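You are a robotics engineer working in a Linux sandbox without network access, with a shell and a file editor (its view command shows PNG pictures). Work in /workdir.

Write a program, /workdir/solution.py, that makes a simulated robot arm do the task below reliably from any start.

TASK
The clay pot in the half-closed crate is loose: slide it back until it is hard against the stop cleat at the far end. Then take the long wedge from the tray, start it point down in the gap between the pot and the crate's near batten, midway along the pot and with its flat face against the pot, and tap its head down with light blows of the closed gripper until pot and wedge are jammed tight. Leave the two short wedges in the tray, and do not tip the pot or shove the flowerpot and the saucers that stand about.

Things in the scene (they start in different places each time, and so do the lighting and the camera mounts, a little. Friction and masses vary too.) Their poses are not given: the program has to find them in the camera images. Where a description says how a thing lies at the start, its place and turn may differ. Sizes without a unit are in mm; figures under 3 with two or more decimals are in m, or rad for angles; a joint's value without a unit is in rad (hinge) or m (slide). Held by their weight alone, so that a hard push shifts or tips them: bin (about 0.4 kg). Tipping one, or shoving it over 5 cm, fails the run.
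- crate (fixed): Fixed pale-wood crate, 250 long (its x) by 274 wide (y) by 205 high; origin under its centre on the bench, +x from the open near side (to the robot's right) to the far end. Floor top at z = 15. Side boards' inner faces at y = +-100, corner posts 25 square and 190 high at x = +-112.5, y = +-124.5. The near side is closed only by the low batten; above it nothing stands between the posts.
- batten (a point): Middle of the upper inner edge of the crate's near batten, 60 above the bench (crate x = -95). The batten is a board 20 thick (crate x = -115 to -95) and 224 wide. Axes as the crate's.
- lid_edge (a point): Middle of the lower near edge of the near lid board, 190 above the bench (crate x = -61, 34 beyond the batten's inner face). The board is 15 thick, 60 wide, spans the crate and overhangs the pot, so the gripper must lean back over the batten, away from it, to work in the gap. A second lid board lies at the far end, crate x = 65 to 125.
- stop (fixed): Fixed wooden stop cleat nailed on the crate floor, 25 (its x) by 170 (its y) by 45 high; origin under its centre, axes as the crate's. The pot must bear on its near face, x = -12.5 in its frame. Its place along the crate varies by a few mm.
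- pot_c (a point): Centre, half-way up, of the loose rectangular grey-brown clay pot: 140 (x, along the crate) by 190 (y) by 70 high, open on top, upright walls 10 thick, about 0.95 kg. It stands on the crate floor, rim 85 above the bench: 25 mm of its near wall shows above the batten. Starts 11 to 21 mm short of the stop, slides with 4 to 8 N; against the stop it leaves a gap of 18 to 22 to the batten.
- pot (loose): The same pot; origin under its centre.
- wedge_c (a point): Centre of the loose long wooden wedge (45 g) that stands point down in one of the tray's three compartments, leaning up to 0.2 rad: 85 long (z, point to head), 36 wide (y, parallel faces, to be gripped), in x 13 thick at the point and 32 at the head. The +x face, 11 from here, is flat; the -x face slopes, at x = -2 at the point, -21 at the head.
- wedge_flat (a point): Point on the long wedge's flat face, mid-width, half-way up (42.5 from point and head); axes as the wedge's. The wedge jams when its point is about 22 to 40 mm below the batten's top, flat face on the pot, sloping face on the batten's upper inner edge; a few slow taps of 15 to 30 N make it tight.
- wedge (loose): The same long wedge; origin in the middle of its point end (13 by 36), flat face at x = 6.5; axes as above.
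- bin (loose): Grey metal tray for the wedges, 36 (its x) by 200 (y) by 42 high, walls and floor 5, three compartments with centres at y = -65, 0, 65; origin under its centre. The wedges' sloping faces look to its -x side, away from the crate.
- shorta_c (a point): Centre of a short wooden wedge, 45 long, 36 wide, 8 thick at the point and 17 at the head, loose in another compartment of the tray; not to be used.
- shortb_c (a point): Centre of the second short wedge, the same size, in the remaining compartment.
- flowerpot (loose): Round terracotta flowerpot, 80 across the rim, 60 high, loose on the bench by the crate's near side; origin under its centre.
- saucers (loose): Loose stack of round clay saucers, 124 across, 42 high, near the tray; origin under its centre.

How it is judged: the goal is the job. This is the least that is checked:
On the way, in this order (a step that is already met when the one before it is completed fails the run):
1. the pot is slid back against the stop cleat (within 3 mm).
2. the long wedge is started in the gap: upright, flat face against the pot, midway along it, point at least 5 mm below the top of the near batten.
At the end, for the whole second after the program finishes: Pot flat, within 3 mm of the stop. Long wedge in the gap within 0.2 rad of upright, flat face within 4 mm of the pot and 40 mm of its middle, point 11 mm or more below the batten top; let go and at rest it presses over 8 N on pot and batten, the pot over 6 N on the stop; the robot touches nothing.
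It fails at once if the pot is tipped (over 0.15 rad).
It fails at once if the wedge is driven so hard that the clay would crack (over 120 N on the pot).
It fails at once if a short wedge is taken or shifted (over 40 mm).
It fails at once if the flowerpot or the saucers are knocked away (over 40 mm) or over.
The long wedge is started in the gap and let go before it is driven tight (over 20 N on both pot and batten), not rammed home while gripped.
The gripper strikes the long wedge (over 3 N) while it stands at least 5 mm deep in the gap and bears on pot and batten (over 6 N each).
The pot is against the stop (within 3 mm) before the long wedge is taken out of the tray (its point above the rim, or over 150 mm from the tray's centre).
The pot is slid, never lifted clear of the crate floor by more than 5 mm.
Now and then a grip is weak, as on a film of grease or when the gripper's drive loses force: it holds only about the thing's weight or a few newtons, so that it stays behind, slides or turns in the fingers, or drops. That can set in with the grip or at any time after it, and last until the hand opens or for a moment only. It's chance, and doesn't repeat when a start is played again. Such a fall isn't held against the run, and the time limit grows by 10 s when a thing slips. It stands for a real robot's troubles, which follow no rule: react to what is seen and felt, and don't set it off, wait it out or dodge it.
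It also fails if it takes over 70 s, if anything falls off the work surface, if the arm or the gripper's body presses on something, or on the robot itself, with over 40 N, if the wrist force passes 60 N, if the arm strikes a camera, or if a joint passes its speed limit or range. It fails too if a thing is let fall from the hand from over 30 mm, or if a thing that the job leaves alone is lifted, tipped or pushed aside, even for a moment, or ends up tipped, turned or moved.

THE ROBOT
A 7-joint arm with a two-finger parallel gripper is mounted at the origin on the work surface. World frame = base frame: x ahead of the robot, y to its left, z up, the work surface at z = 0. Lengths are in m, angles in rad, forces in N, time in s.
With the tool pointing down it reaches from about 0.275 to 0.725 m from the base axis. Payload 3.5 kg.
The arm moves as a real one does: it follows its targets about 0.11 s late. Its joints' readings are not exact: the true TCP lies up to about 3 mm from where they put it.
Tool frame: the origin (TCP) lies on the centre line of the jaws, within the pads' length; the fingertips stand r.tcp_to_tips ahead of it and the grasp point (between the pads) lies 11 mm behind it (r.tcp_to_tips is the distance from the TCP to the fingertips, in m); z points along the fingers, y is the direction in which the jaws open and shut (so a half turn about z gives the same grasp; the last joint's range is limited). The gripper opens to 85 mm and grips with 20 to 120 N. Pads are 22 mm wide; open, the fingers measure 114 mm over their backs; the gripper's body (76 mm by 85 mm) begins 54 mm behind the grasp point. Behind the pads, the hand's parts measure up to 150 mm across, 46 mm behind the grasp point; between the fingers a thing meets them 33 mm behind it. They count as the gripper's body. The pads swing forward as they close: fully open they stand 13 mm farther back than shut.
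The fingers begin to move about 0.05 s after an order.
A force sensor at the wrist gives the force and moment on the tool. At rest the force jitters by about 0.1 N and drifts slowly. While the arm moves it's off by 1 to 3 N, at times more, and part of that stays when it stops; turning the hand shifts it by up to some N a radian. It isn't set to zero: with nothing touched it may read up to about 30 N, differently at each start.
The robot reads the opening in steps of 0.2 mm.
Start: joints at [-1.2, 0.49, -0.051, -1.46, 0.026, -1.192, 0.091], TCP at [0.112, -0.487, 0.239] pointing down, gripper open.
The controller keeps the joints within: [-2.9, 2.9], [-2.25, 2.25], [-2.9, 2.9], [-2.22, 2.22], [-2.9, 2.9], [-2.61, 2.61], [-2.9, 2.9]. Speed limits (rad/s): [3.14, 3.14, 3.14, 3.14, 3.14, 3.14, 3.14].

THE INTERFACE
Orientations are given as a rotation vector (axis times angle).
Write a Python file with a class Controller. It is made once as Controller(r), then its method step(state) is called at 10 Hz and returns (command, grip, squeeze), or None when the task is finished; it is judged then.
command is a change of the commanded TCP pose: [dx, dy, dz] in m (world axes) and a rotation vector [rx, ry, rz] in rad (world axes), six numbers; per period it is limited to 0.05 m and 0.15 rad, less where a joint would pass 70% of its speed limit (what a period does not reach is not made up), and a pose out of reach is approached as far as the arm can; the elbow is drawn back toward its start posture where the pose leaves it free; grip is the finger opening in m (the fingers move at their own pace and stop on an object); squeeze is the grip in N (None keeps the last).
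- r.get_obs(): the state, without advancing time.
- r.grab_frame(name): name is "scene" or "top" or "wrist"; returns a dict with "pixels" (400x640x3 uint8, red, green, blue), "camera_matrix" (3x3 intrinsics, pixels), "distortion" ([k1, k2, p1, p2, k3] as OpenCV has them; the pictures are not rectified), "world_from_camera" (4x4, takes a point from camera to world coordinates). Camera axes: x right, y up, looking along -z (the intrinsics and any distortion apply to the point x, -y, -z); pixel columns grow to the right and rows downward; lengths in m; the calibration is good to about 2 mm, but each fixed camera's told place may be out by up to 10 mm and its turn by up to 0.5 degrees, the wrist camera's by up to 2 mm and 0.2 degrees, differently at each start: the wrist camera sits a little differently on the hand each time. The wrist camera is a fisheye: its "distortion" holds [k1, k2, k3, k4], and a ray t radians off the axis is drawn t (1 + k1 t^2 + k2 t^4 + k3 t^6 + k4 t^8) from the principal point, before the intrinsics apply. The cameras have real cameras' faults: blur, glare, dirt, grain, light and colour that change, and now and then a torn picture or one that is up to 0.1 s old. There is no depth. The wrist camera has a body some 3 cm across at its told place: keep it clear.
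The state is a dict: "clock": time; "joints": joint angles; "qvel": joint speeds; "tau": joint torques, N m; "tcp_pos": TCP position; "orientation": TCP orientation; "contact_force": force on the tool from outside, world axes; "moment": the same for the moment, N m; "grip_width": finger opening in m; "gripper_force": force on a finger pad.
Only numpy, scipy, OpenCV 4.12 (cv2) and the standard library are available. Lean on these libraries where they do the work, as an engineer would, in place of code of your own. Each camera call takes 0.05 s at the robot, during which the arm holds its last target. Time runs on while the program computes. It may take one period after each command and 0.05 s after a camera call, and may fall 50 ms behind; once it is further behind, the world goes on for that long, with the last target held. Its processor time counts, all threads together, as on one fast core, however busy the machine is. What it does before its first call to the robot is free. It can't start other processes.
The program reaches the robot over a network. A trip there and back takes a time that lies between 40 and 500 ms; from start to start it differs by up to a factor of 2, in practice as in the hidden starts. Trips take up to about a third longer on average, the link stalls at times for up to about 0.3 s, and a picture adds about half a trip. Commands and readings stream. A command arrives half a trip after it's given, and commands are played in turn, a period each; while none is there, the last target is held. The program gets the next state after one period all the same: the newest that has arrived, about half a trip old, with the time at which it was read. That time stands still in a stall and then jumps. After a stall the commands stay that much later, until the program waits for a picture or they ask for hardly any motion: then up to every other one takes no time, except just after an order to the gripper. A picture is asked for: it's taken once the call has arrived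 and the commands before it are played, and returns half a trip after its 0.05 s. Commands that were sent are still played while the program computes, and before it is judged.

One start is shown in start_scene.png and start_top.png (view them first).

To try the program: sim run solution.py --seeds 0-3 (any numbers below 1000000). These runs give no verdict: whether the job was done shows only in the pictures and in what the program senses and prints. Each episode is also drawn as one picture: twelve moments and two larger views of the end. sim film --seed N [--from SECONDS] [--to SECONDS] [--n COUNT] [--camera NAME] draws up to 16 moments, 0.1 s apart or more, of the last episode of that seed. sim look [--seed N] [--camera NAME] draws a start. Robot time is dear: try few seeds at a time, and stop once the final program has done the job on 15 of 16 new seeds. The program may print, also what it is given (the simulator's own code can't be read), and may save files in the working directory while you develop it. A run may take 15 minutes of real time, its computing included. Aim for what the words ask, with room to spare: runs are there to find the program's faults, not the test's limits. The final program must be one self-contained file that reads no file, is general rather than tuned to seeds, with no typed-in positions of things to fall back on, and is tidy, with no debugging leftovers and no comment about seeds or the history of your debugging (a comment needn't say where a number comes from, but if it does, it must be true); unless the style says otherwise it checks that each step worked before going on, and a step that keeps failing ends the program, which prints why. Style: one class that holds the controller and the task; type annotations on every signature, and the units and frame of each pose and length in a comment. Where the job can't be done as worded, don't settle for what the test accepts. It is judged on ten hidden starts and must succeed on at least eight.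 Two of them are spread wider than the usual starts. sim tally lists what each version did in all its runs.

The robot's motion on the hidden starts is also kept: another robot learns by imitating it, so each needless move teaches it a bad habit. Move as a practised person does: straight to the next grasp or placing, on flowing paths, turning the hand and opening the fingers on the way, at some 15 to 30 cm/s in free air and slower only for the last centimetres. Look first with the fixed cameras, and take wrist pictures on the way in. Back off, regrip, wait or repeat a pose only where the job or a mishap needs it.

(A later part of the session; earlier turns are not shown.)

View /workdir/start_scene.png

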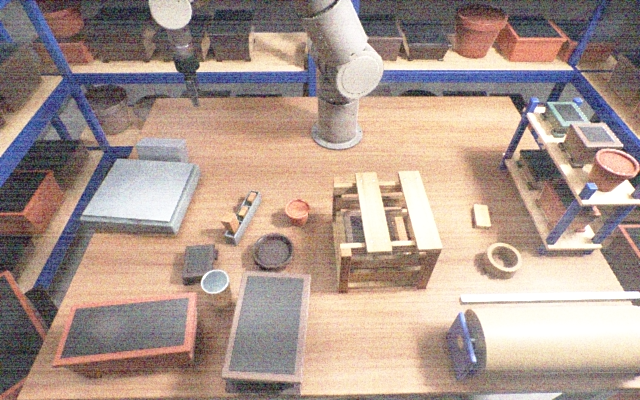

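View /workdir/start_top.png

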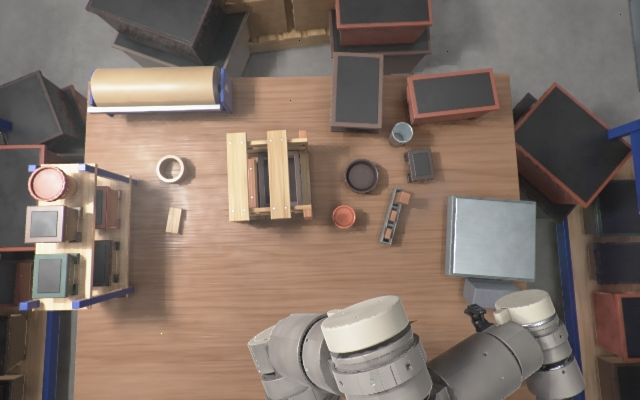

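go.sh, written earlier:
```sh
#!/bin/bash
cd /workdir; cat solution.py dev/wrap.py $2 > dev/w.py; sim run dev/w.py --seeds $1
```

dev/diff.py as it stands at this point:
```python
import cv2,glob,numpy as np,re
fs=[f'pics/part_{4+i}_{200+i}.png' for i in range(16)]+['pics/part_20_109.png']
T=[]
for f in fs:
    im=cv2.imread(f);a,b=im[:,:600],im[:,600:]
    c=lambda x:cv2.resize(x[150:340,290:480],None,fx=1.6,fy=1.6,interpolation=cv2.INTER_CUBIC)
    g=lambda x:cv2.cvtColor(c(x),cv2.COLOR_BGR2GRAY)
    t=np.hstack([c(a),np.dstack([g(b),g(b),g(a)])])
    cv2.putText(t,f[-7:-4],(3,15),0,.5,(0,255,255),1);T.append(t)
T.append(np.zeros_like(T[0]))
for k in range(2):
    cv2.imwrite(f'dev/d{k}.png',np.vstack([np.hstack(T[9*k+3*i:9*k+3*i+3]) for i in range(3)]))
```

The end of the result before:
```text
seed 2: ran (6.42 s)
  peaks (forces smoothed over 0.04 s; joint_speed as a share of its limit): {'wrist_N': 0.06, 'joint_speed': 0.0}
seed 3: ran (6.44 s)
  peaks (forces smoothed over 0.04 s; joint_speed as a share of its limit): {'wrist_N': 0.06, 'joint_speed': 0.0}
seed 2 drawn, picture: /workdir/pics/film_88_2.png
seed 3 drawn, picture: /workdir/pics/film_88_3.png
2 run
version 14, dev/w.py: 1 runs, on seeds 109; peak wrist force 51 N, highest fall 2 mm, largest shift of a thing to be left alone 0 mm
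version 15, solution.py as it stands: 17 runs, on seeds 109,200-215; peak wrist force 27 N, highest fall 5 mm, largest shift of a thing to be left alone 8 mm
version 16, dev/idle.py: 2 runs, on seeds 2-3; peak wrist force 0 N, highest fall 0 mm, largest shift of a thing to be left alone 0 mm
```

```bash
cd /workdir && python3 - <<'E'
import cv2,numpy as np
C={200:(190,155),201:(165,185),202:(95,148),203:(62,138),204:(98,120),205:(150,105),206:(52,128),207:(72,95),208:(132,100),209:(143,78),212:(93,108),213:(147,90),215:(50,100),109:(187,90)}
T=[]
for s,(x,y) in C.items():
    f='pics/part_20_109.png' if s==109 else f'pics/part_{s-196}_{s}.png'
    im=cv2.imread(f);x=int(290+x/1.6);y=int(150+y/1.6)
    t=np.hstack([cv2.resize(im[y-38:y+38,x-22+o:x+22+o],None,fx=5,fy=5,interpolation=cv2.INTER_CUBIC) for o in(0,600)])
    cv2.putText(t,str(s),(3,15),0,.5,(0,255,255),1);T.append(t)
T+= [np.zeros_like(T[0])]*2
cv2.imwrite('dev/z.png',np.vstack([np.hstack(T[4*i:4*i+4]) for i in range(4)]))
E
grep -n "def " solution.py | sed -n 1,90p; ls dev/runs | tail -30
```

View /workdir/dev/z.png

```text
67:    def __init__(self, r: Any) -> None:
87:    def step(self, state: dict[str, Any]) -> Optional[tuple[Array, float, float]]:
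100:    def task(self) -> Steps:
115:    def survey(self) -> None:
126:    def seat_pot(self) -> Steps:
128:        def pusher(x: float) -> Array:
143:    def take_wedge(self) -> Steps:
145:        def above() -> Array:
161:    def grip_wedge(self, grip: Array, width: float) -> Steps:
173:    def start_wedge(self) -> Steps:
199:    def carrying(self, back: float, z: float) -> Array:
208:    def lift(self) -> Legs:
214:    def carry(self, legs: Legs) -> Steps:
220:    def lower(self, legs: Legs) -> Steps:
229:    def in_crate(self) -> Array:
233:    def started(self) -> bool:
240:    def tap_wedge(self) -> Steps:
267:    def blow(self, aim: float, top: float, rest: Array) -> Steps:
283:    def head(self) -> Array:
287:    def hammer(self, z: float) -> Array:
293:    def recover(self) -> Steps:
303:    def find_wedge(self) -> Steps:
321:    def travel(self, goal: Array, opening: float) -> Steps:
326:    def regrip(self, again: bool = False) -> Steps:
340:        def placing(rise: float) -> Array:
354:    def grips(self, wedge: Array) -> list[tuple[Array, float, bool]]:
376:        def feasible(tcp: Array, opening: float) -> bool:
383:    def plan_direct(self, wedge: Array) -> Optional[Plan]:
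390:    def plan_stand(self, wedge: Array) -> Optional[Plan]:
402:    def plan_turn(self) -> Optional[Plan]:
420:    def can_hold(self, tcp: Array, opening: float, margin: float = 0.002) -> bool:
428:    def command(self, goal: Array) -> Array:
433:    def hold(self, periods: int) -> Steps:
437:    def glide(self, legs: Legs, smooth: float = 0.5, grip: Optional[tuple[int, float]] = None) -> Steps:
456:    def route(self, start: Array, goal: Array, laden: bool = False) -> Legs:
469:    def settle(self) -> Steps:
481:    def arrived(self) -> bool:
486:    def creep(self, goal: Array, speed: float, felt: Callable[[], bool]) -> Steps:
500:    def watch(self, motion: Steps, fine: Callable[[], bool]) -> Steps:
511:    def fingers(self, opening: float) -> Steps:
522:    def holding(self) -> bool:
529:    def pose(place: Sequence[float], yaw: float = 0.0, pitch: float = 0.0, roll: float = 0.0) -> Array:
537:    def poses(places: Array, turns: Rotation) -> Array:
544:    def apply(pose: Array, points: Array) -> Array:
549:    def offset(start: Array, goal: Array) -> Array:
554:    def moved(start: Array, offset: Array) -> Array:
561:    def tool(self) -> Array:
565:    def hand(self, place: Sequence[float], lean: float) -> Array:
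570:    def split(tcp: Array) -> Array:
581:    def join(self, parts: Array) -> Array:
585:    def strain(self, tcp: Array) -> float:
590:    def easy(self, tcp: Array, most: float = 0.2, strain: float = 0.0) -> Array:
598:    def at_crate(self, place: Sequence[float], lean: float) -> Array:
602:    def fingertip_at(self, place: Sequence[float], lean: float, leading: bool) -> Array:
612:    def box(x0: float, x1: float, y0: float, y1: float, z0: float, z1: float) -> Array:
616:    def wedge_solid(self, pose: Array) -> Array:
622:    def resting(self) -> Array:
630:    def crate_solids(self, pose: Array, wall: float) -> Array:
637:    def tray_solids(self, pose: Array) -> Array:
641:    def finger_solids(self) -> Array:
649:    def hand_points(opening: float) -> Array:
659:    def clearance(self, points: Array) -> float:
663:    def map_things(self) -> Array:
678:    def cells(self, points: Array) -> Array:
682:    def height(self, points: Array) -> Array:
690:    def project(frame: Frame, points: Array) -> Array:
707:    def plan_view(self, frame: Frame, image: Array, centre: Array, half: float, z: float, cell: float) -> Array:
715:    def joint_peak(maps: Sequence[Array], slack: int) -> tuple[float, Array]:
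723:    def find_crate(self, frames: Sequence[Frame]) -> tuple[Array, float]:
755:    def find_tray(self, frames: Sequence[Frame]) -> tuple[Array, int, float]:
766:    def find_discs(self) -> list[tuple[Array, float, float]]:
787:    def match_tray(self, frames: Sequence[Frame], greys: Sequence[Array], centre: Array, half: float, cell: float,
822:    def snap(self) -> Steps:
831:    def see_crate(self) -> Steps:
833:        def solids(p: Array) -> Array:
845:    def see_tray(self) -> Steps:
847:        def poses(p: Array) -> tuple[Array, Array]:
855:        def solids(p: Array) -> Array:
871:    def see_held(self, frame: Frame) -> bool:
873:        def held(p: Array) -> Array:
887:    def see_gap(self, frame: Frame) -> None:
889:        def solids(p: Array) -> Array:
898:    def see_started(self) -> Steps:
911:        def wedge(p: Array) -> Array:
915:        def solids(p: Array) -> Array:
922:    def search(self, views: Sequence[View], around: Optional[Array]) -> tuple[Array, float]:
927:        def draw(parent: Array, n: int, low: Sequence[float], high: Sequence[float]) -> Array:
964:    def climb(self, views: Sequence[View], poses: Array, spread: Array) -> tuple[Array, float]:
966:        def rate(poses: Array, sharpness: int) -> Array:
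985:    def wedge_scores(self, frame: Frame, edges: Array, depth: Array, poses: Array) -> Array:
500_57.pkl
509_55.pkl
509_55.tail
518_101.pkl
524_234.pkl
524_234.tail
538_231.pkl
538_231.tail
553_189.pkl
553_189.tail
558_222.pkl
558_222.tail
563_122.pkl
568_123.pkl
568_123.tail
586_137.pkl
586_137.tail
602_211.pkl
602_211.tail
626_267.pkl
626_267.tail
629_214.pkl
629_214.tail
649_101.pkl
649_101.tail
658_96.pkl
658_96.tail
669_87.pkl
669_87.tail
672_78.pkl
```

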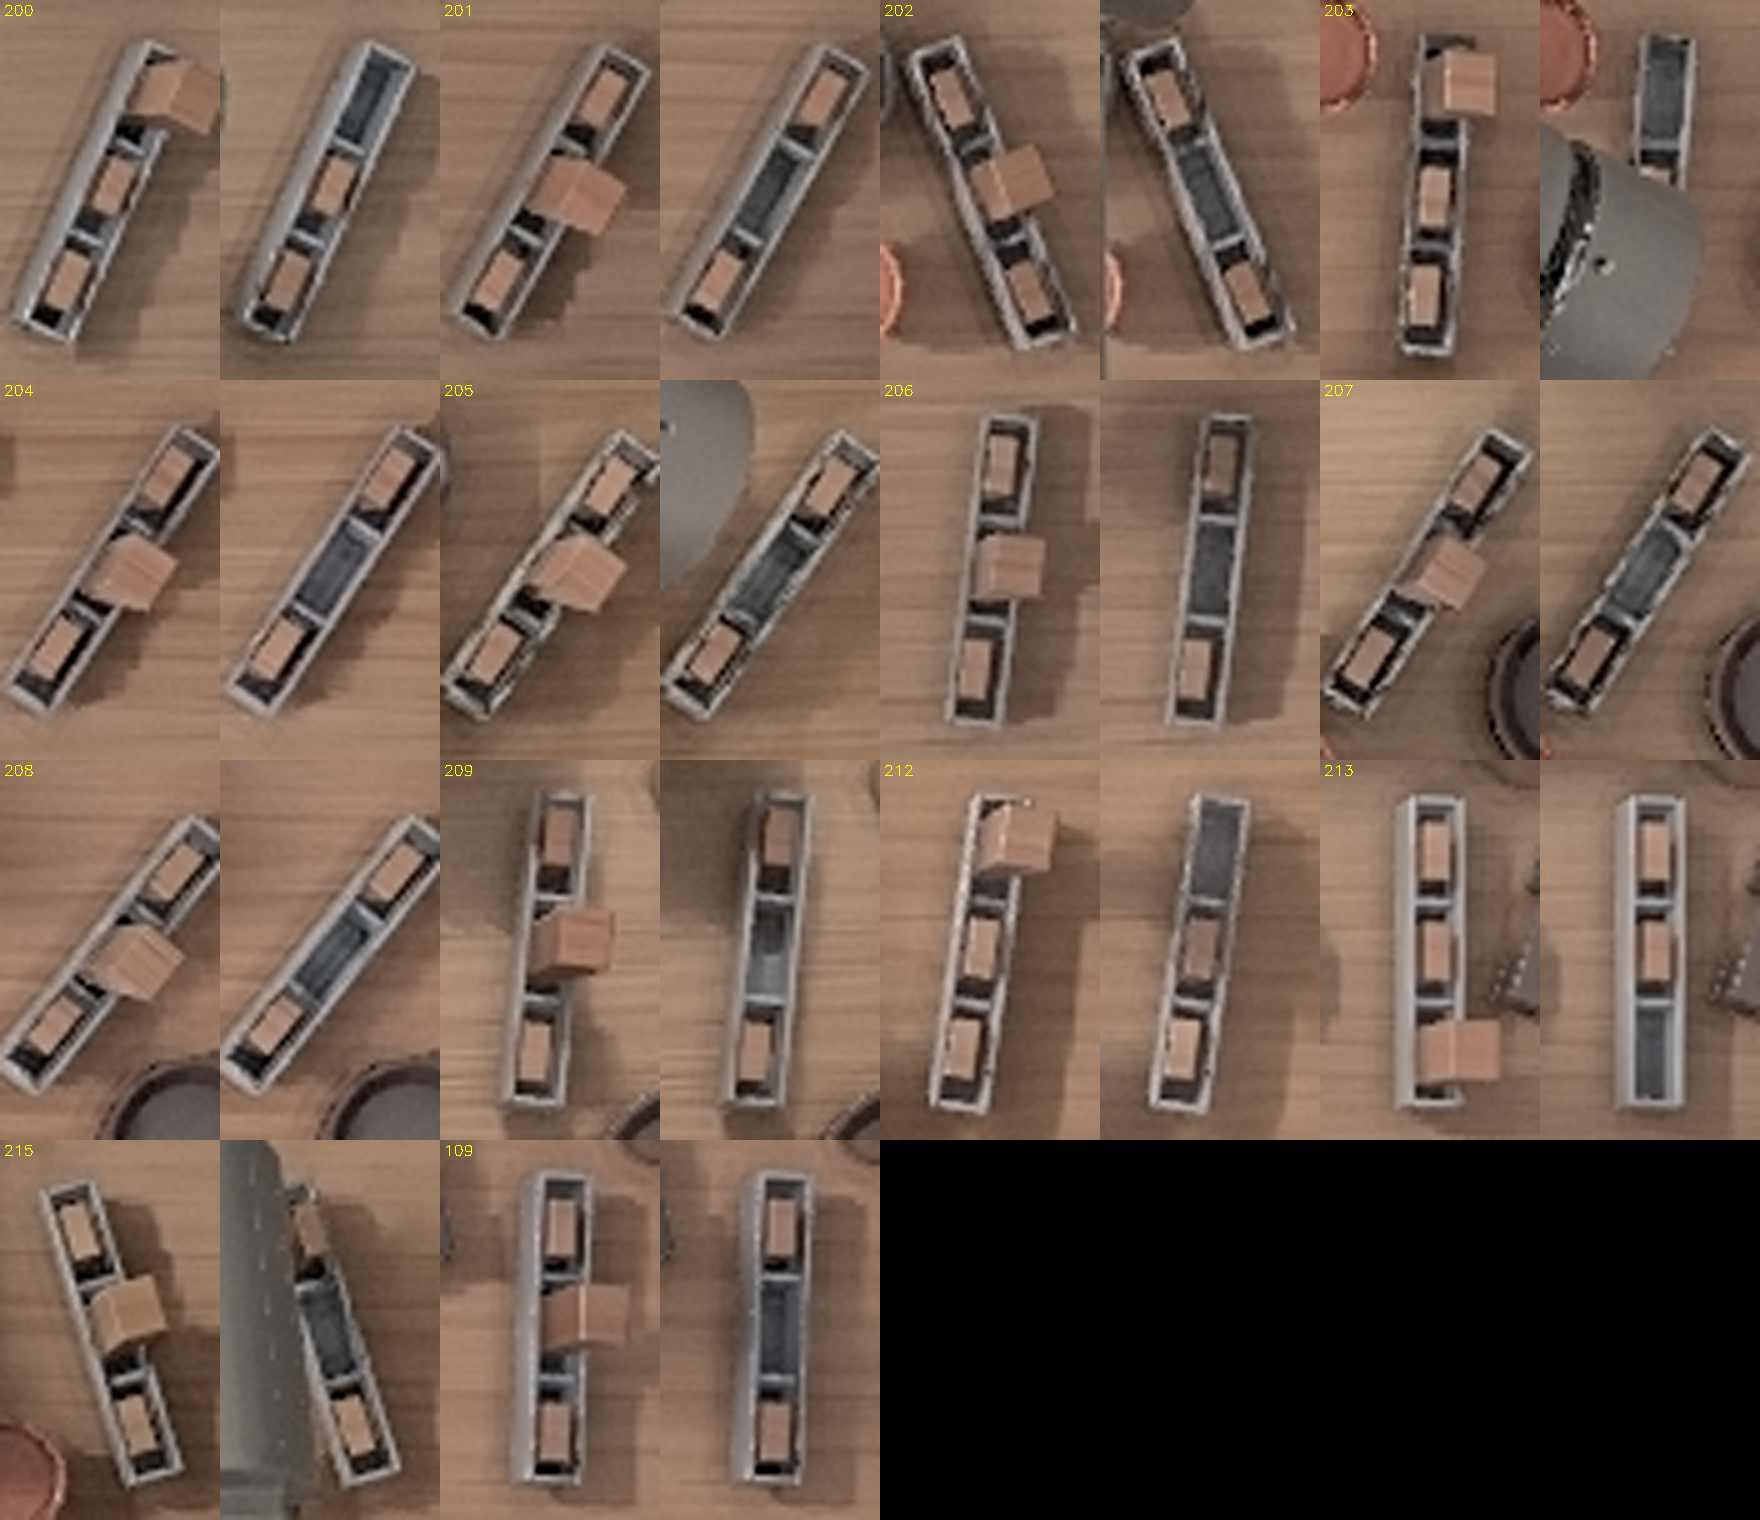

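```bash
cd /workdir && sim film --seed 215 --from 7.5 --to 13.5 --n 16 --camera wrist; sed -n 20,66p solution.py; sed -n 143,232p solution.py
```

```text
picture: /workdir/pics/part_25_215.png
    """The controller and the task.

    Lengths are in m, angles in rad, forces in N and times in s unless a comment says otherwise.
    A pose is a 4x4 matrix; a solid is an 8x3 array of corners (lower four, then upper four).
    A place given with a frame (`at_crate`, `self.tray @ ...`, `draw(parent, ...)`) is in m in that frame.
    The hand's lean is its tilt back from the vertical, toward -x of the crate, tray or wedge.
    """

    PERIOD = 0.1                        # s
    FAST, NEAR = 0.28, 0.10             # m/s in free air and close to things
    TURN_RADIUS = 0.22                  # m of travel that one rad of turning counts for

    START_TCP = np.array([0.112, -0.487, 0.239])    # m, world: the arm's first target
    SHOULDER = np.array([0.0, 0.0, 0.345])      # m, world
    HAND_LENGTH = 0.353                 # m from the wrist's centre to the TCP
    EASY_REACH = (0.43, 0.725)          # m from shoulder to wrist with the elbow neither folded nor straight
    STRAIN = 0.012                      # m beyond that which will do for slow moves
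    PAD_HALF_WIDTH = 0.011              # m, along tool x

    BATTEN_X, BATTEN_TOP = -0.095, 0.060        # m, crate frame: the batten's upper inner edge
    GAP = 0.020                         # m, mean gap between the batten and the seated pot
    PUSH_Z = 0.076                      # m, crate frame: height at which the pot is pushed
    SLOT_PITCH = 0.065                  # m between compartments, along tray y
    WEDGE_LENGTH, WEDGE_WIDTH = 0.085, 0.036    # m, along wedge z and y
    FLAT_X = 0.0065                     # m, wedge frame: the flat face
    TAPER = 19 / 85                     # growth of the wedge's thickness per length
    GRIP_TCP = np.array([-0.0085, 0.0, 0.068])  # m, wedge frame: the TCP when the head is gripped

    PUSH_LEAN, GRIP_LEAN, TAP_LEAN = 0.30, 0.36, 0.44   # rad
    OPEN = 0.062                        # m between the pads on the way to the wedge
    PLAY = 0.018                        # m of opening beyond the wedge's width when regripping
    SET_DOWN = 0.003                    # m above the bench at which the wedge is laid down
    FIST, PINCH = 60.0, 20.0            # N; pinched lightly, a wedge that meets something gives way in the fingers
    SWING = 0.008                       # m above the head from which a blow starts
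    TAP_FORCE = 26.0                    # N
    TAP_STIFFNESS = 7000.0              # N/m that a blow gains by being sent deeper
    FOUND, SURE = 0.172, 0.205          # scores of a match to the wedge: the least, and enough to seek no further
    TRIES = 3

    # Corner indices of a solid's edges, and of three corners of each face (anticlockwise from outside).
    EDGES = np.array([(0, 1), (1, 2), (2, 3), (3, 0), (4, 5), (5, 6), (6, 7), (7, 4),
                      (0, 4), (1, 5), (2, 6), (3, 7)])
    FACES = np.array([(0, 2, 1), (4, 5, 6), (0, 1, 5), (1, 2, 6), (2, 3, 7), (3, 0, 4)])
    EDGE_FACES = np.array([(0, 2), (0, 3), (0, 4), (0, 5), (1, 2), (1, 3), (1, 4), (1, 5),
                           (2, 5), (2, 3), (3, 4), (4, 5)])     # the two faces that meet in each edge
    MAP_CORNER, MAP_CELL = np.array([0.0, -0.8]), 0.002         # m, world: the height map's corner and cell

    def take_wedge(self) -> Steps:
        """Leave the crate, look at the long wedge on the way in and grip its head; True if it is held."""
        def above() -> Array:
            """TCP pose, world, from which the wedge is seen between the fingers."""
            return self.easy(self.tray @ self.hand([-0.038, self.slot * self.SLOT_PITCH, 0.138], 0.44))

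        yield from self.glide([(self.at_crate([-0.105, 0, 0.088], self.PUSH_LEAN), self.NEAR),
                               (self.at_crate([-0.135, 0, 0.150], self.PUSH_LEAN), 0.2),
                               (above(), self.FAST)], grip=(2, self.OPEN))
        for _ in range(self.TRIES):
            slot = self.slot
            seen = yield from self.see_tray()
            if self.slot != slot:
                yield from self.glide([(above(), self.FAST)])
            elif seen:
                return (yield from self.grip_wedge(self.hand(self.GRIP_TCP, self.GRIP_LEAN), self.WEDGE_WIDTH))
        raise RuntimeError("the wrist camera does not show the long wedge in the tray")

    def grip_wedge(self, grip: Array, width: float) -> Steps:
        """Close in on the TCP pose `grip` (wedge frame), where the wedge is `width` m across; True if it is held."""
        grasp, rest = self.easy(self.wedge @ grip, 0.1, self.STRAIN), self.state["contact_force"]
        self.held, self.squeeze = np.linalg.inv(grip), self.PINCH
        close_in = self.glide([(grasp @ self.pose([0, 0, -0.035]), 0.15), (grasp, 0.08)], smooth=0.4)
        reached = yield from self.watch(close_in, lambda: np.linalg.norm(self.state["contact_force"] - rest) < 12)
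        if reached:
            yield from self.fingers(0.0)
        self.gripped = self.state["grip_width"]
        self.relief = self.map_things()
        return reached and abs(self.gripped - width) < 0.006

    def start_wedge(self) -> Steps:
        """Carry the wedge to the crate, lower it along the pot's wall and let go; True if it stands there."""
        legs = self.lift()
        legs += self.route(legs[-1][0], self.easy(self.carrying(0.065, 0.095)), laden=True)
        for _ in range(self.TRIES):
            if not (yield from self.carry(legs + [(self.carrying(0.008, 0.092), 0.2)])):
                return False
            for _ in range(2):
                frame = yield from self.snap()
                if self.see_held(frame):
                    break
            self.see_gap(frame)

            # Stop a little above the depth (m) at which the wedge fills the gap: let go, it slides the rest.
            depth = np.clip((self.wall - self.BATTEN_X - 2 * self.FLAT_X) / self.TAPER - 0.008, 0.015, 0.028)
            yield from self.lower([(self.carrying(0.0015, self.BATTEN_TOP + 0.008), 0.08),
                                   (self.carrying(0.0015, self.BATTEN_TOP - depth), 0.03)])
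            if not self.holding() or self.in_crate()[2, 3] < self.BATTEN_TOP - 0.012:
                break
            legs = []       # the point has landed on something: go up and look again
        else:
            raise RuntimeError("the wedge does not go into the gap")
        yield from self.fingers(0.054)
        yield from self.glide([(self.hammer(min(self.head()[2] + 0.006, 0.150)), self.NEAR)], smooth=0.3)
        return (yield from self.see_started())

    def carrying(self, back: float, z: float) -> Array:
        """TCP pose, world, with the held wedge upright, `back` m short of the pot and its point at crate z, m.

        If it has turned in the fingers, the wedge is tilted as far as keeps the hand clear of the lid.
        """
        lean = np.arctan2(self.held[2, 0], -self.held[2, 2])
        wedge = self.pose([self.wall - self.FLAT_X - back, 0, z], pitch=min(lean - self.PUSH_LEAN, 0))
        return self.easy(self.crate @ wedge @ np.linalg.inv(self.held), 0.08, self.STRAIN)

    def lift(self) -> Legs:
        """Legs that draw the gripped wedge out of its place and raise it above the things on the bench."""
        up = self.wedge[:3, 2] if self.wedge[2, 2] > 0.9 else np.array([0.0, 0.0, 1.0])
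        rise = 0.100 - min(self.wedge[2, 3], 0.06)      # m along `up` (world)
        return [(self.pose(up * rise * 0.6) @ self.target, 0.15), (self.easy(self.pose(up * rise) @ self.target), 0.2)]

    def carry(self, legs: Legs) -> Steps:
        """Move with the wedge; True if it is still in the fingers."""
        yield from self.watch(self.glide(legs), self.holding)
        self.wedge = self.tool() @ self.held
        return self.holding()

    def lower(self, legs: Legs) -> Steps:
        """Move with the wedge until it meets something underneath."""
        rest = self.state["contact_force"]
        done = yield from self.watch(self.glide(legs, smooth=0.3),
                                     lambda: self.holding() and (self.state["contact_force"] - rest)[2] < 5)
        if not done:
            yield self.command(self.tool())
        self.wedge = self.target @ self.held

    def in_crate(self) -> Array:
        """The wedge's pose in the crate frame."""
        return np.linalg.solve(self.crate, self.wedge)
```

View /workdir/pics/part_25_215.png

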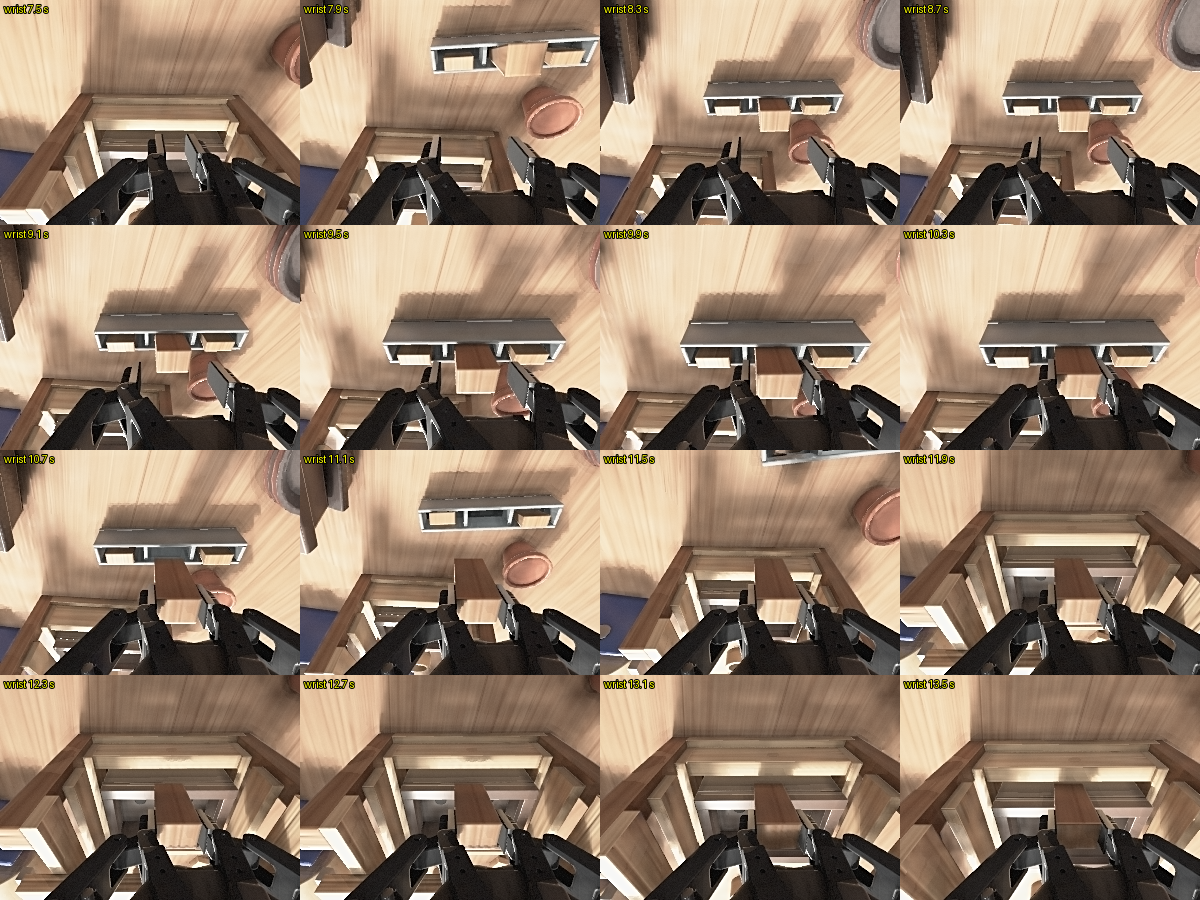

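```bash
cd /workdir && sim film --seed 215 --from 9.9 --to 10.7 --n 9 --camera wrist; cat dev/wrap.py dev/go.sh; ls -lt dev/runs | head -8; sed -n 428,528p solution.py; sed -n 616,640p solution.py; sed -n 845,870p solution.py
```

View /workdir/pics/part_26_215.png

```text
picture: /workdir/pics/part_26_215.png

import pickle as _pk, os as _os, time as _time
_Base=Controller
np.set_printoptions(precision=2,suppress=True,linewidth=200)
class Controller(_Base):
    def __init__(s,r):
        super().__init__(r); s.log=[]; s.fits=[]; s.frames=[]
    def note(s,*a):
        print(f"{s.state['clock']:.1f}",*[np.round(x*1.0,2) if not isinstance(x,str) else x for x in a])
    def step(s,st):
        out=super().step(st)
        s.log.append((st,s.target.copy(),s.grip))
        if out is not None and len(s.log)%5==0: _pk.dump(s.log[-60:],open('/workdir/dev/runs/%s.tail'%s.tag,'wb'))
        if out is None:
            _pk.dump(dict(log=s.log,fits=s.fits,crate=s.crate,tray=s.tray,wall=s.wall,frames=s.frames,snaps=getattr(s,'snaps',[])),open('/workdir/dev/runs/%s.pkl'%s.tag,'wb'))
        return out
    def find_crate(s,fr):
        o=super().find_crate(fr); s.frames.append(fr)
        s.tag='%d_%d'%(o[0][0,3]*1000,o[0][1,3]*1000); return o
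    def survey(s):
        super().survey(); print('tag',s.tag,'crate yaw %.2f'%(np.arctan2(s.crate[1,0],s.crate[0,0])-np.pi/2),'tray',s.tray[:2,3],'%.2f'%(np.arctan2(s.tray[1,0],s.tray[0,0])-np.pi/2),s.slot)
    def seat_pot(s):
        yield from super().seat_pot(); s.note('gap',(s.wall+.095)*1e3)
    def snap(s):
        f=yield from super().snap(); s.snaps=getattr(s,'snaps',[])+[(f,s.state)]; return f
    def search(s,views,around):
        W,sc=super().search(views,around)
        s.note('search',sc,np.linalg.solve(s.crate,W)[:3,3]*1e3,W[2,:3])
        s.fits.append(dict(name='search',f=views[-1][0],S=s.wedge_solid(W),fing=s.finger_solids()));return W,sc
    def blow(s,*a):
        o=yield from super().blow(*a); s.note('tap',o[0],o[1]*1e3,a[0]*1e3,o[2]); return o
    def settle(s):
        a=s.target; yield from super().settle(); s.note('SETTLE',s.offset(a,s.target)*1e3)
    def plan_direct(s,w):
        o=super().plan_direct(w)
        if o: s.note('direct',o[0][:3,2])
        return o
    def fit(s,f,solids,sig,*a,**k):
        import sys
        p,seen=super().fit(f,solids,sig,*a,**k); n=sys._getframe(1).f_code.co_name
        s.note(n,p*1e3,seen)
        s.fits.append(dict(name=n,f=f,S=solids(p),S0=solids(p*0),fing=s.finger_solids(),state=s.state,crate=s.crate,tray=s.tray,held=s.held,wall=s.wall,wedge=s.wedge,slot=s.slot))
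        return p,seen
#!/bin/bash
cd /workdir; cat solution.py dev/wrap.py $2 > dev/w.py; sim run dev/w.py --seeds $1
total 123116
-rw-r--r-- 1 agent agent  5568548 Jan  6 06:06 658_96.pkl
-rw-r--r-- 1 agent agent    41970 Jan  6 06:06 658_96.tail
-rw-r--r-- 1 agent agent  5593354 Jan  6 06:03 558_222.pkl
-rw-r--r-- 1 agent agent    41746 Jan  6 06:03 558_222.tail
-rw-r--r-- 1 agent agent  7094932 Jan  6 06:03 509_55.pkl
-rw-r--r-- 1 agent agent    41970 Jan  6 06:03 509_55.tail
-rw-r--r-- 1 agent agent  6270265 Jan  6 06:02 482_224.pkl
    def command(self, goal: Array) -> Array:
        """The command that takes the TCP's target to the world pose `goal`."""
        change, self.target = self.offset(self.target, goal), goal
        return change

    def hold(self, periods: int) -> Steps:
        for _ in range(periods):
            yield np.zeros(6)

    def glide(self, legs: Legs, smooth: float = 0.5, grip: Optional[tuple[int, float]] = None) -> Steps:
        """Flow through the legs, blending them over `smooth` s.

        `grip` is (leg, opening in m): the fingers get their order as that leg begins.
        """
        knots = np.array([self.target] + [pose for pose, _ in legs])
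        places, turns = knots[:, :3, 3], Rotation.from_matrix(knots[:, :3, :3])
        lengths = np.maximum(np.linalg.norm(np.diff(places, axis=0), axis=1),
                             (turns[1:] * turns[:-1].inv()).magnitude() * self.TURN_RADIUS)
        times = np.r_[0, np.cumsum(lengths / [speed for _, speed in legs] + 1e-6)]
        turning, weights = Slerp(times, turns), np.hanning(27)[1:-1]
        for t in np.arange(1, np.ceil((times[-1] + 0.9 * smooth) / self.PERIOD)) * self.PERIOD:
            if grip and t - smooth / 2 >= times[grip[0]]:
                self.grip = grip[1]
            window = np.linspace(t - smooth, t, len(weights)).clip(0, times[-1])
            place = [np.average(np.interp(window, times, axis), weights=weights) for axis in places.T]
            yield self.command(self.poses(np.array([place]), turning(window).mean(weights))[0])
        yield self.command(legs[-1][0])

    def route(self, start: Array, goal: Array, laden: bool = False) -> Legs:
        """Legs between world TCP poses: straight, or arched over the things in the way if they must be."""
        first, last = self.split(start), self.split(goal)
        points = self.hand_points(self.state["grip_width"] if laden else 0.085)
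        if laden:
            points = np.r_[points, self.wedge_solid(self.held)[0]]
        for arch in (0.0, 0.05, 0.10, 0.15):
            path = [self.easy(self.join(first + (last - first) * u + [0, 0, arch * np.sin(np.pi * u) ** 0.5, 0, 0, 0]))
                    for u in np.arange(1, 10) / 10]
            if all(self.clearance(self.apply(tcp, points)) > 0.01 for tcp in path):
                break
        return [(tcp, self.FAST) for tcp in path + [goal]]

    def settle(self) -> Steps:
        """Wait until the hand is at its target or stands still; in that case the target is moved to the hand."""
        for _ in range(10):
            before = self.state
            if self.arrived():
                return
            yield np.zeros(6)
            shift = np.linalg.norm(self.state["tcp_pos"] - before["tcp_pos"])       # m
            if self.state["clock"] > before["clock"] and shift < 0.0005:
                break
        self.target = self.tool()

    def arrived(self) -> bool:
        """Whether the TCP is within 4 mm and 0.02 rad of its target."""
        error = self.offset(self.target, self.tool())
        return bool(np.linalg.norm(error[:3]) < 0.004 and np.linalg.norm(error[3:]) < 0.02)

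    def creep(self, goal: Array, speed: float, felt: Callable[[], bool]) -> Steps:
        """Go straight toward a world TCP pose at `speed` m/s, on fresh readings only; True once `felt`."""
        start = self.target
        change = self.offset(start, goal)
        periods = int(np.ceil(np.linalg.norm(change[:3]) / speed / self.PERIOD))
        for i in range(1, periods + 4):
            if felt():
                return True
            clock = self.state["clock"]
            yield self.command(self.moved(start, change * min(i / periods, 1)))
            while self.state["clock"] == clock:
                yield np.zeros(6)
        return felt()

    def watch(self, motion: Steps, fine: Callable[[], bool]) -> Steps:
        """Play a motion while `fine` holds; True if it ran to its end."""
        before = self.target
        for command in motion:
            if not fine():
                self.target = before
                return False
            before = self.target
            yield command
        return fine()

    def fingers(self, opening: float) -> Steps:
        """Order an opening, m, and wait until the fingers reach it or stop on something."""
        self.grip, first = opening, self.state["grip_width"]
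        for _ in range(15):
            before = self.state
            yield np.zeros(6)
            width = self.state["grip_width"]
            still = self.state["clock"] > before["clock"] and abs(width - before["grip_width"]) < 0.0005
            if abs(width - opening) < 0.008 or (width < first - 0.003 and (still or self.state["gripper_force"] > 15)):
                return

    def holding(self) -> bool:
        """Whether the fingers are still as far apart as when they met the wedge."""
        return abs(self.state["grip_width"] - self.gripped) < 0.004

    # ---------------------------------------------------------------- poses

    @staticmethod
    def wedge_solid(self, pose: Array) -> Array:
        """The long wedge at a pose, as a stack of one solid in the frame of the pose's parent."""
        solid = self.box(-6.5, 6.5, -18, 18, 0, 85)
        solid[[4, 7], 0] -= self.TAPER * self.WEDGE_LENGTH
        return self.apply(pose, solid[None])

    def resting(self) -> Array:
        """The wedge's four poses lying on the plane z = 0, its point at the origin and its head toward +x."""
        slope = np.arctan(self.TAPER)
        return np.array([self.pose([0, 0, self.FLAT_X], pitch=np.pi / 2),
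                         self.pose([0, 0, self.FLAT_X * np.cos(slope)], np.pi, slope - np.pi / 2),
                         self.pose([0, 0, self.WEDGE_WIDTH / 2], np.pi / 2, roll=np.pi / 2),
                         self.pose([0, 0, self.WEDGE_WIDTH / 2], -np.pi / 2, roll=-np.pi / 2)])

    def crate_solids(self, pose: Array, wall: float) -> Array:
        """Floor, batten, near posts and pot, world, for a crate's world pose and the pot's near wall (crate x, m)."""
        return self.apply(pose, np.array([
            self.box(-125, 125, -112, 112, 0, 15), self.box(-115, -95, -112, 112, 15, 60),
            self.box(-125, -100, 112, 137, 0, 190), self.box(-125, -100, -137, -112, 0, 190),
            self.box(0, 140, -95, 95, 15, 85) + [wall, 0, 0]]))

    def tray_solids(self, pose: Array) -> Array:
        """The two long walls, world, of the tray at a world pose."""
        return self.apply(pose, np.array([self.box(-18, -13, -100, 100, 0, 42), self.box(13, 18, -100, 100, 0, 42)]))

    def see_tray(self) -> Steps:
        """Refine the tray's pose and find the long wedge in it, in the expected compartment first; True if seen."""
        def poses(p: Array) -> tuple[Array, Array]:
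            """World poses of the tray and of the wedge, which rests against its -x wall.

            p, in the tray frame: the tray's shift (m) and yaw; the wedge's x and y (m), yaw and pitch.
            """
            tray = self.tray @ self.pose(p[:3], p[3])
            return tray, tray @ self.pose([0.004 + p[4], slot * self.SLOT_PITCH + p[5], 0.006], p[6], p[7] - 0.1)

        def solids(p: Array) -> Array:
            tray, wedge = poses(p)
            return np.r_[self.tray_solids(tray), self.wedge_solid(wedge)]

        frame = yield from self.snap()
        best, found = 0.5, None
        for slot in sorted((-1, 0, 1), key=lambda slot: slot != self.slot):
            p, (wall, _, wedge) = self.fit(frame, solids, [0.01, 0.01, 0.002, 0.03, 0.002, 0.005, 0.03, 0.05])
            if wall > 0.45 and wedge > best:
                best, found = wedge, (*poses(p), slot)
            if best > 0.65:
                break
        if found:
            self.tray, self.wedge, self.slot = found
        return bool(found)
```

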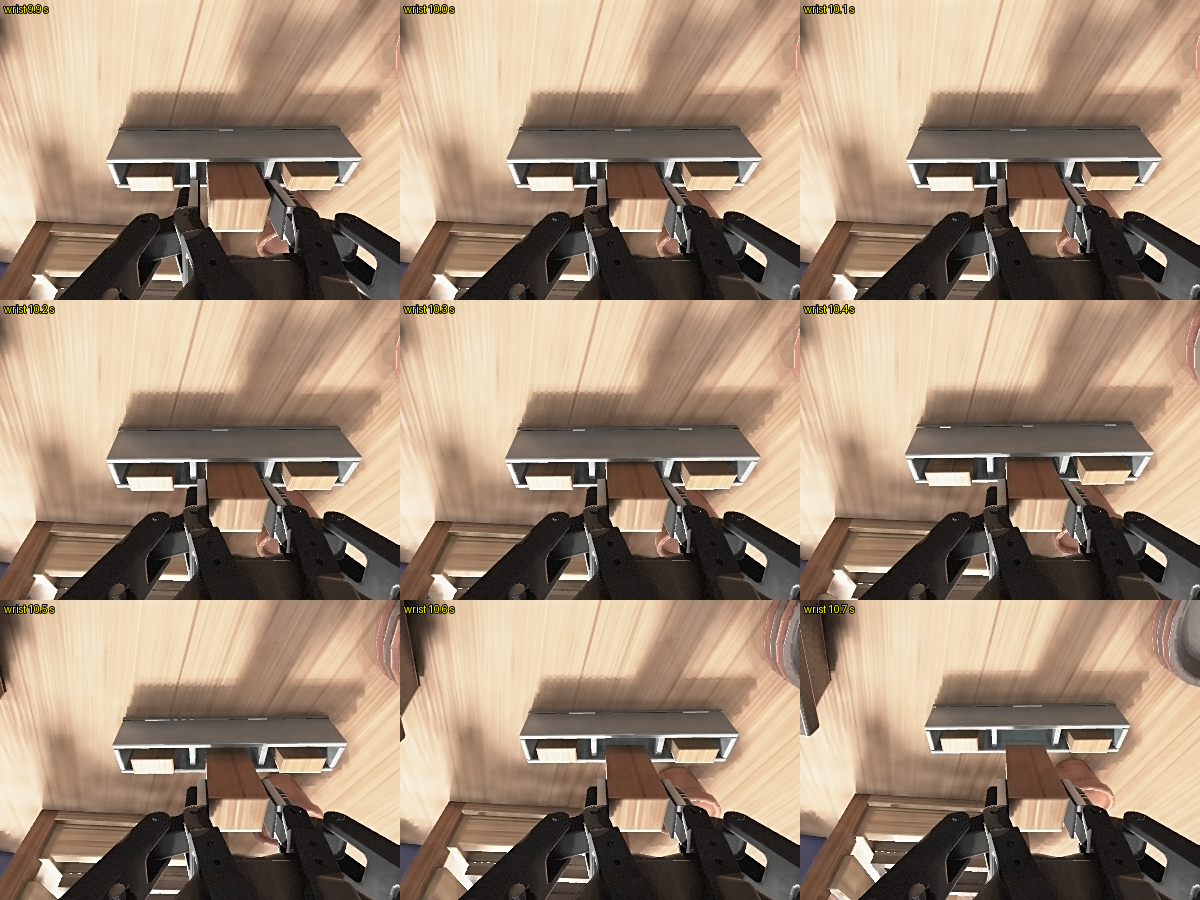

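```bash
cd /workdir && cat > dev/gf.py <<'E'
import pickle,glob,os,numpy as np,sys
from scipy.spatial.transform import Rotation as R
np.set_printoptions(precision=1,suppress=True,linewidth=220)
for f in sorted(glob.glob('dev/runs/*.pkl'),key=os.path.getmtime)[-int(sys.argv[1]):]:
    d=pickle.load(open(f,'rb'));L=d['log']
    ft=[x for x in d['fits'] if x['name']=='see_tray']
    if not ft: continue
    T=d['tray'];Rt=T[:3,:3]
    i=next((i for i in range(1,len(L)) if L[i][2]==0 and L[i-1][2]>0.05 and L[i][0]['clock']>7),None)
    if i is None: continue
    j=next(j for j in range(i,len(L)) if L[j][0]['grip_width']<0.039)
    S=(ft[-1]['S'][-1]-T[:3,3])@Rt*1e3
    print(f,'point x',S[0,0].round(1),S[1,0].round(1),'pitch %.2f'%((S[5,0]-S[1,0])/85),'yaw %.3f'%((S[1,0]-S[2,0])/36), 'tagc %.1f'%L[j][0]['clock'])
    f0=L[j-1][0]['contact_force'];p0=L[j][0]['tcp_pos']
    for k in range(j-2,j+7):
        s=L[k][0];print('   ',k-j,'w%.1f'%(s['grip_width']*1e3),'g%.0f'%s['gripper_force'],'F',(s['contact_force']-f0)@Rt,'p',(s['tcp_pos']-p0)@Rt*1e3)
E
python3 dev/gf.py 14
```

```text
dev/runs/524_234.pkl point x -3.1 9.9 pitch -0.09 yaw 0.003 tagc 10.8
    -2 w62.1 g0 F [-0.5  0.5  0.2] p [-0.4 -0.3  0.8]
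    -1 w51.3 g0 F [0. 0. 0.] p [ 0.4 -0.3  0.4]
    0 w35.0 g62 F [-0.2  1.   4. ] p [0. 0. 0.]
    1 w35.0 g61 F [-0.1  0.4  3. ] p [-0.1 -0.   0. ]
    2 w35.0 g61 F [-0.1  0.4  3. ] p [-0.1 -0.   0. ]
    3 w35.0 g61 F [ 0.6  0.4 -0. ] p [-0.4 -0.   0.6]
    4 w35.0 g61 F [ 0.8  0.4 -0. ] p [-0.6 -0.2  1.1]
    5 w35.0 g61 F [-0.5  0.4 -1.1] p [-1.2  0.8  5.5]
    6 w35.0 g61 F [-0.7 -0.3 -1.2] p [-1.6  1.7 13.7]
dev/runs/553_189.pkl point x -2.7 10.2 pitch -0.10 yaw -0.010 tagc 10.3
    -2 w57.4 g0 F [-0.3  0.2  0.1] p [-0.  -0.3  0.5]
    -1 w43.8 g0 F [0. 0. 0.] p [ 0.4 -0.1  0.1]
    0 w35.0 g60 F [ 0.9 -0.3  2.9] p [0. 0. 0.]
    1 w35.0 g61 F [ 1.1 -0.3  5.2] p [-0.  -0.  -0.1]
    2 w35.0 g61 F [ 1.7 -0.7  3.9] p [-0.1 -0.  -0. ]
    3 w35.0 g61 F [ 1.5 -0.6  2.8] p [-0.4  0.1 -0. ]
    4 w35.0 g60 F [ 1.1 -0.3  0.1] p [-1.   0.4  0.2]
    5 w35.0 g60 F [ 0.1 -0.  -0.3] p [-1.6  0.8  2.6]
    6 w35.0 g60 F [ 0.2  0.8 -0.5] p [-1.6  2.3  8.6]
dev/runs/669_87.pkl point x -1.0 11.9 pitch -0.09 yaw 0.020 tagc 10.1
    -2 w62.1 g0 F [ 0.1  0.3 -0.3] p [-0.9  0.2  0.1]
    -1 w50.1 g0 F [0. 0. 0.] p [-0.5 -0.2  0.3]
    0 w35.3 g39 F [-1.3 -0.2  6.3] p [0. 0. 0.]
    1 w35.0 g61 F [0.3 0.3 5.1] p [-0.2 -0.   0. ]
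    2 w35.0 g61 F [0.9 0.5 6.8] p [-0.3 -0.1 -0. ]
    3 w35.0 g61 F [1.  0.2 7.7] p [-0.3 -0.1 -0. ]
    4 w35.0 g60 F [ 0.8 -0.1 -0.7] p [-0.4 -0.   0.3]
    5 w35.0 g60 F [-0.2 -0.2 -0.8] p [-1.4  1.6  4.5]
    6 w35.0 g60 F [ 0.4  0.7 -1.6] p [-2.1  2.4 12.3]
dev/runs/602_211.pkl point x -2.3 10.7 pitch -0.10 yaw 0.002 tagc 10.2
    -2 w62.1 g0 F [-0.4  0.1  0. ] p [-0.7 -0.4  0.8]
    -1 w51.3 g0 F [0. 0. 0.] p [ 0.2 -0.2  0.4]
    0 w36.2 g0 F [-0.5  0.7  0.1] p [0. 0. 0.]
    1 w35.0 g62 F [-0.5  0.4  4.6] p [-0.2 -0.3  0. ]
    2 w35.0 g62 F [0.6 0.  2. ] p [-0.3 -0.2  0.1]
    3 w35.0 g62 F [ 0.1 -0.3  0.3] p [-0.6 -0.2  0.2]
    4 w35.0 g62 F [-0.4 -0.  -0.2] p [-1.1 -0.5  1.1]
    5 w35.0 g62 F [-1.   1.  -0.5] p [-1.9  0.1  5.4]
    6 w35.0 g62 F [-0.6  1.2 -0.9] p [-2.7  1.4 13.3]
dev/runs/568_123.pkl point x -3.0 9.9 pitch -0.09 yaw -0.003 tagc 10.2
    -2 w62.1 g0 F [-0.6 -0.  -0.4] p [-1.9  0.2  0.7]
    -1 w51.3 g0 F [0. 0. 0.] p [-0.6 -0.1  0.5]
    0 w35.6 g27 F [-0.9 -0.5  3.4] p [0. 0. 0.]
    1 w35.6 g26 F [0.7 0.1 4.4] p [-0.2  0.  -0. ]
    2 w35.6 g26 F [ 1.7 -0.4  1.6] p [-0.2  0.   0. ]
    3 w35.6 g26 F [ 1.2 -0.1 -0.9] p [-0.8 -0.   0.7]
    4 w35.6 g26 F [ 1.3 -0.4 -1.1] p [-1.  -0.1  1.1]
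    5 w35.6 g26 F [-1.1 -1.1 -0.3] p [-2.6 -0.1 11.2]
    6 w39.0 g0 F [-0.8 -0.1 -2.7] p [-2.2  1.2 15.5]
dev/runs/538_231.pkl point x -1.7 11.2 pitch -0.11 yaw 0.009 tagc 10.4
    -2 w58.4 g0 F [-0.1 -0.3 -0.2] p [-0.7  0.1  0.3]
    -1 w43.8 g0 F [0. 0. 0.] p [-0.4  0.1  0. ]
    0 w35.6 g26 F [-0.3  0.3  1.9] p [0. 0. 0.]
    1 w35.6 g27 F [-0.2  0.1  4. ] p [-0.1  0.  -0.1]
    2 w35.6 g27 F [-0.  -0.1  5.9] p [-0.1  0.  -0.1]
    3 w35.6 g27 F [0.3 0.  4.4] p [-0.1  0.  -0.1]
    4 w35.6 g26 F [-0.5 -0.5 -1.7] p [0.  0.6 1.3]
    5 w35.6 g26 F [ 0.3  0.7 -1.2] p [0.  1.8 6.8]
    6 w35.6 g26 F [ 0.4 -0.1  0.6] p [-2.2  0.7 21.8]
dev/runs/442_99.pkl point x -3.0 10.0 pitch -0.08 yaw 0.005 tagc 9.8
    -2 w56.2 g0 F [-0.3  0.3  0.4] p [-0.5  0.5  0.1]
    -1 w40.0 g0 F [0. 0. 0.] p [ 0.1 -0.1  0. ]
    0 w35.5 g26 F [ 0.1 -0.2  0.9] p [0. 0. 0.]
    1 w35.5 g26 F [ 0.6 -0.5  1.7] p [-0.1  0.  -0. ]
    2 w35.5 g26 F [ 0.9 -0.7  1.9] p [-0.1  0.1 -0. ]
    3 w35.5 g26 F [ 1.4  0.3 -0.6] p [-0.3  0.2  0.2]
    4 w35.5 g26 F [ 0.  -0.1 -0.4] p [-0.3  1.1  2.8]
    5 w35.5 g26 F [ 0.5  0.4 -1.3] p [-0.4  1.6 10.7]
    6 w35.5 g26 F [-0.4  1.1 -0. ] p [-2.1  0.7 24.3]
dev/runs/626_267.pkl point x -2.5 10.4 pitch -0.10 yaw 0.001 tagc 10.8
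    -2 w62.1 g0 F [-0.3  0.   0.3] p [-0.9 -0.2  0.8]
    -1 w51.3 g0 F [0. 0. 0.] p [ 0.1 -0.3  0.4]
    0 w36.2 g0 F [-0.1  0.4  0.5] p [0. 0. 0.]
    1 w35.6 g27 F [0.6 0.1 3.6] p [-0.2 -0.1 -0.1]
    2 w35.6 g27 F [ 1.6 -0.   1.8] p [-0.3 -0.1 -0. ]
    3 w35.6 g27 F [ 1.  -0.2  0.3] p [-0.6  0.   0.1]
    4 w35.6 g27 F [ 0.9 -0.2 -0.2] p [-1.2 -0.3  1.1]
    5 w35.6 g27 F [ 0.6 -0.6 -0.7] p [-1.9  0.7  5.2]
    6 w35.6 g27 F [ 0.3 -0.6 -0.6] p [-2.5  1.7 14.2]
dev/runs/475_252.pkl point x -3.4 9.5 pitch -0.09 yaw 0.007 tagc 11.0
    -2 w62.1 g0 F [-0.1 -0.4  0.5] p [ 0.5 -0.5  1.2]
    -1 w48.8 g0 F [0. 0. 0.] p [ 0.7 -0.2  0.3]
    0 w35.5 g27 F [ 0.  -0.4  0.6] p [0. 0. 0.]
    1 w35.5 g27 F [-0.3 -0.2 -0.2] p [-0.2 -0.2  0.5]
    2 w35.5 g27 F [-0.1 -0.2  0.3] p [-0.4 -0.4  1. ]
    3 w35.5 g27 F [-0.5 -0.3 -0.2] p [-0.6 -0.7  2.3]
    4 w35.5 g27 F [-0.5 -1.2 -0.6] p [-1.  -0.1  6.8]
    5 w35.5 g27 F [ 0.2 -0.8 -0.1] p [-1.8  1.3 17.1]
    6 w35.5 g27 F [ 0.  -0.8 -0.2] p [-3.1  0.2 30.6]
dev/runs/586_137.pkl point x -2.6 10.4 pitch -0.09 yaw -0.001 tagc 9.8
    -2 w62.1 g0 F [ 0.2  0.  -0.1] p [-1.8  0.4  0.4]
    -1 w51.3 g0 F [0. 0. 0.] p [-1.  -0.   0.3]
    0 w36.2 g0 F [ 0.3 -0.1  0.4] p [0. 0. 0.]
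    1 w35.6 g27 F [ 0.6 -0.6  2.8] p [-0.2 -0.1 -0. ]
    2 w35.6 g27 F [ 1.4 -0.5  4.7] p [-0.2 -0.1 -0.1]
    3 w35.6 g27 F [ 2.1 -0.8  3.4] p [-0.3 -0.  -0.1]
    4 w35.6 g26 F [ 0.9 -0.2 -1.1] p [-0.9  0.1  0.4]
    5 w35.6 g27 F [ 0.8 -0.3 -0.5] p [-1.5  1.4  3.9]
    6 w35.6 g27 F [ 1.5  0.1 -1.4] p [-2.   2.1 13.8]
dev/runs/482_224.pkl point x -3.2 9.7 pitch -0.10 yaw 0.000 tagc 10.7
    -2 w62.1 g0 F [-0.7  0.   0.3] p [-0.4  0.6 -0. ]
    -1 w52.5 g0 F [0. 0. 0.] p [ 0.3 -0.1  0.1]
    0 w36.2 g0 F [-0.3  0.5  0.3] p [0. 0. 0.]
    1 w35.6 g27 F [0.3 0.2 1.8] p [-0.2  0.   0. ]
    2 w35.6 g27 F [ 0.5 -0.   2.3] p [-0.2  0.   0. ]
    3 w35.6 g27 F [ 0.9 -0.4  1.7] p [-0.2  0.1  0. ]
    4 w35.6 g26 F [ 0.8  0.5 -0.6] p [-0.4  0.1  0.4]
    5 w35.6 g26 F [-0.3 -0.5 -0.3] p [-0.6  0.3  1.8]
    6 w35.6 g26 F [-0.3 -0.5 -0.3] p [-0.6  0.3  1.8]
dev/runs/509_55.pkl point x -1.4 11.6 pitch -0.10 yaw -0.006 tagc 8.5
    -2 w62.1 g0 F [ 0.2 -0.3 -0.2] p [-0.9  0.4  0.2]
    -1 w48.8 g0 F [0. 0. 0.] p [-0.5 -0.   0.1]
    0 w36.2 g0 F [ 0.2 -0.  -0.2] p [0. 0. 0.]
    1 w35.6 g27 F [-1.3  0.3  3.4] p [ 0.1 -0.1 -0. ]
    2 w35.6 g26 F [ 0.2 -0.3  2.5] p [-0.  -0.  -0.1]
    3 w35.9 g5 F [ 0.2 -0.   0.7] p [-0.   0.3 -0.4]
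    4 w35.9 g3 F [-0.1 -0.2 -0.5] p [-0.5  0.5  0.5]
    5 w35.9 g3 F [-0.8  0.4 -0.7] p [-0.7  2.1  4.9]
    6 w35.9 g2 F [-0.4 -0.  -0.7] p [-1.5  2.  16.1]
dev/runs/558_222.pkl point x -2.8 10.2 pitch -0.09 yaw -0.018 tagc 10.1
    -2 w55.0 g0 F [-0.1  0.1  0.1] p [-0.2 -0.1  0.1]
    -1 w40.0 g0 F [0. 0. 0.] p [ 0.1 -0.  -0.1]
    0 w35.6 g25 F [-0.4  0.   2.1] p [0. 0. 0.]
    1 w35.6 g25 F [-0.6 -0.2  2.3] p [ 0.  0. -0.]
    2 w35.6 g25 F [-1.  -0.   3.1] p [ 0.1  0.  -0.1]
    3 w35.6 g25 F [-1.7  0.8  3.3] p [ 0.3 -0.1 -0. ]
    4 w35.6 g25 F [-0.9 -0.  -1.6] p [1.7 1.4 1.3]
    5 w35.6 g25 F [ 0.7 -0.1 -1.4] p [1.4 1.6 9.7]
    6 w35.6 g25 F [-0.8  0.2 -0.2] p [-1.1  0.4 24.1]
dev/runs/658_96.pkl point x -2.4 10.6 pitch -0.09 yaw 0.005 tagc 10.7
    -2 w62.1 g0 F [-0.1  0.3 -0. ] p [-0.   1.5 -0.4]
    -1 w51.3 g0 F [0. 0. 0.] p [ 0.5  0.4 -0.2]
    0 w37.0 g23 F [0.4 2.2 3.2] p [0. 0. 0.]
    1 w37.0 g20 F [-0.5  0.5 -0. ] p [-0.1  0.   0.2]
    2 w37.0 g20 F [-0.5  0.5 -0. ] p [-0.1  0.   0.2]
    3 w37.0 g20 F [-0.4  0.4 -0.6] p [0.1 0.2 0.7]
    4 w37.0 g20 F [-0.8  0.3 -0.8] p [0.2 0.6 1. ]
    5 w37.0 g20 F [-0.8  0.5 -1.3] p [0.2 1.6 3.5]
    6 w37.0 g20 F [ 0.1  0.4 -2.3] p [-0.6  1.6 11.9]
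```

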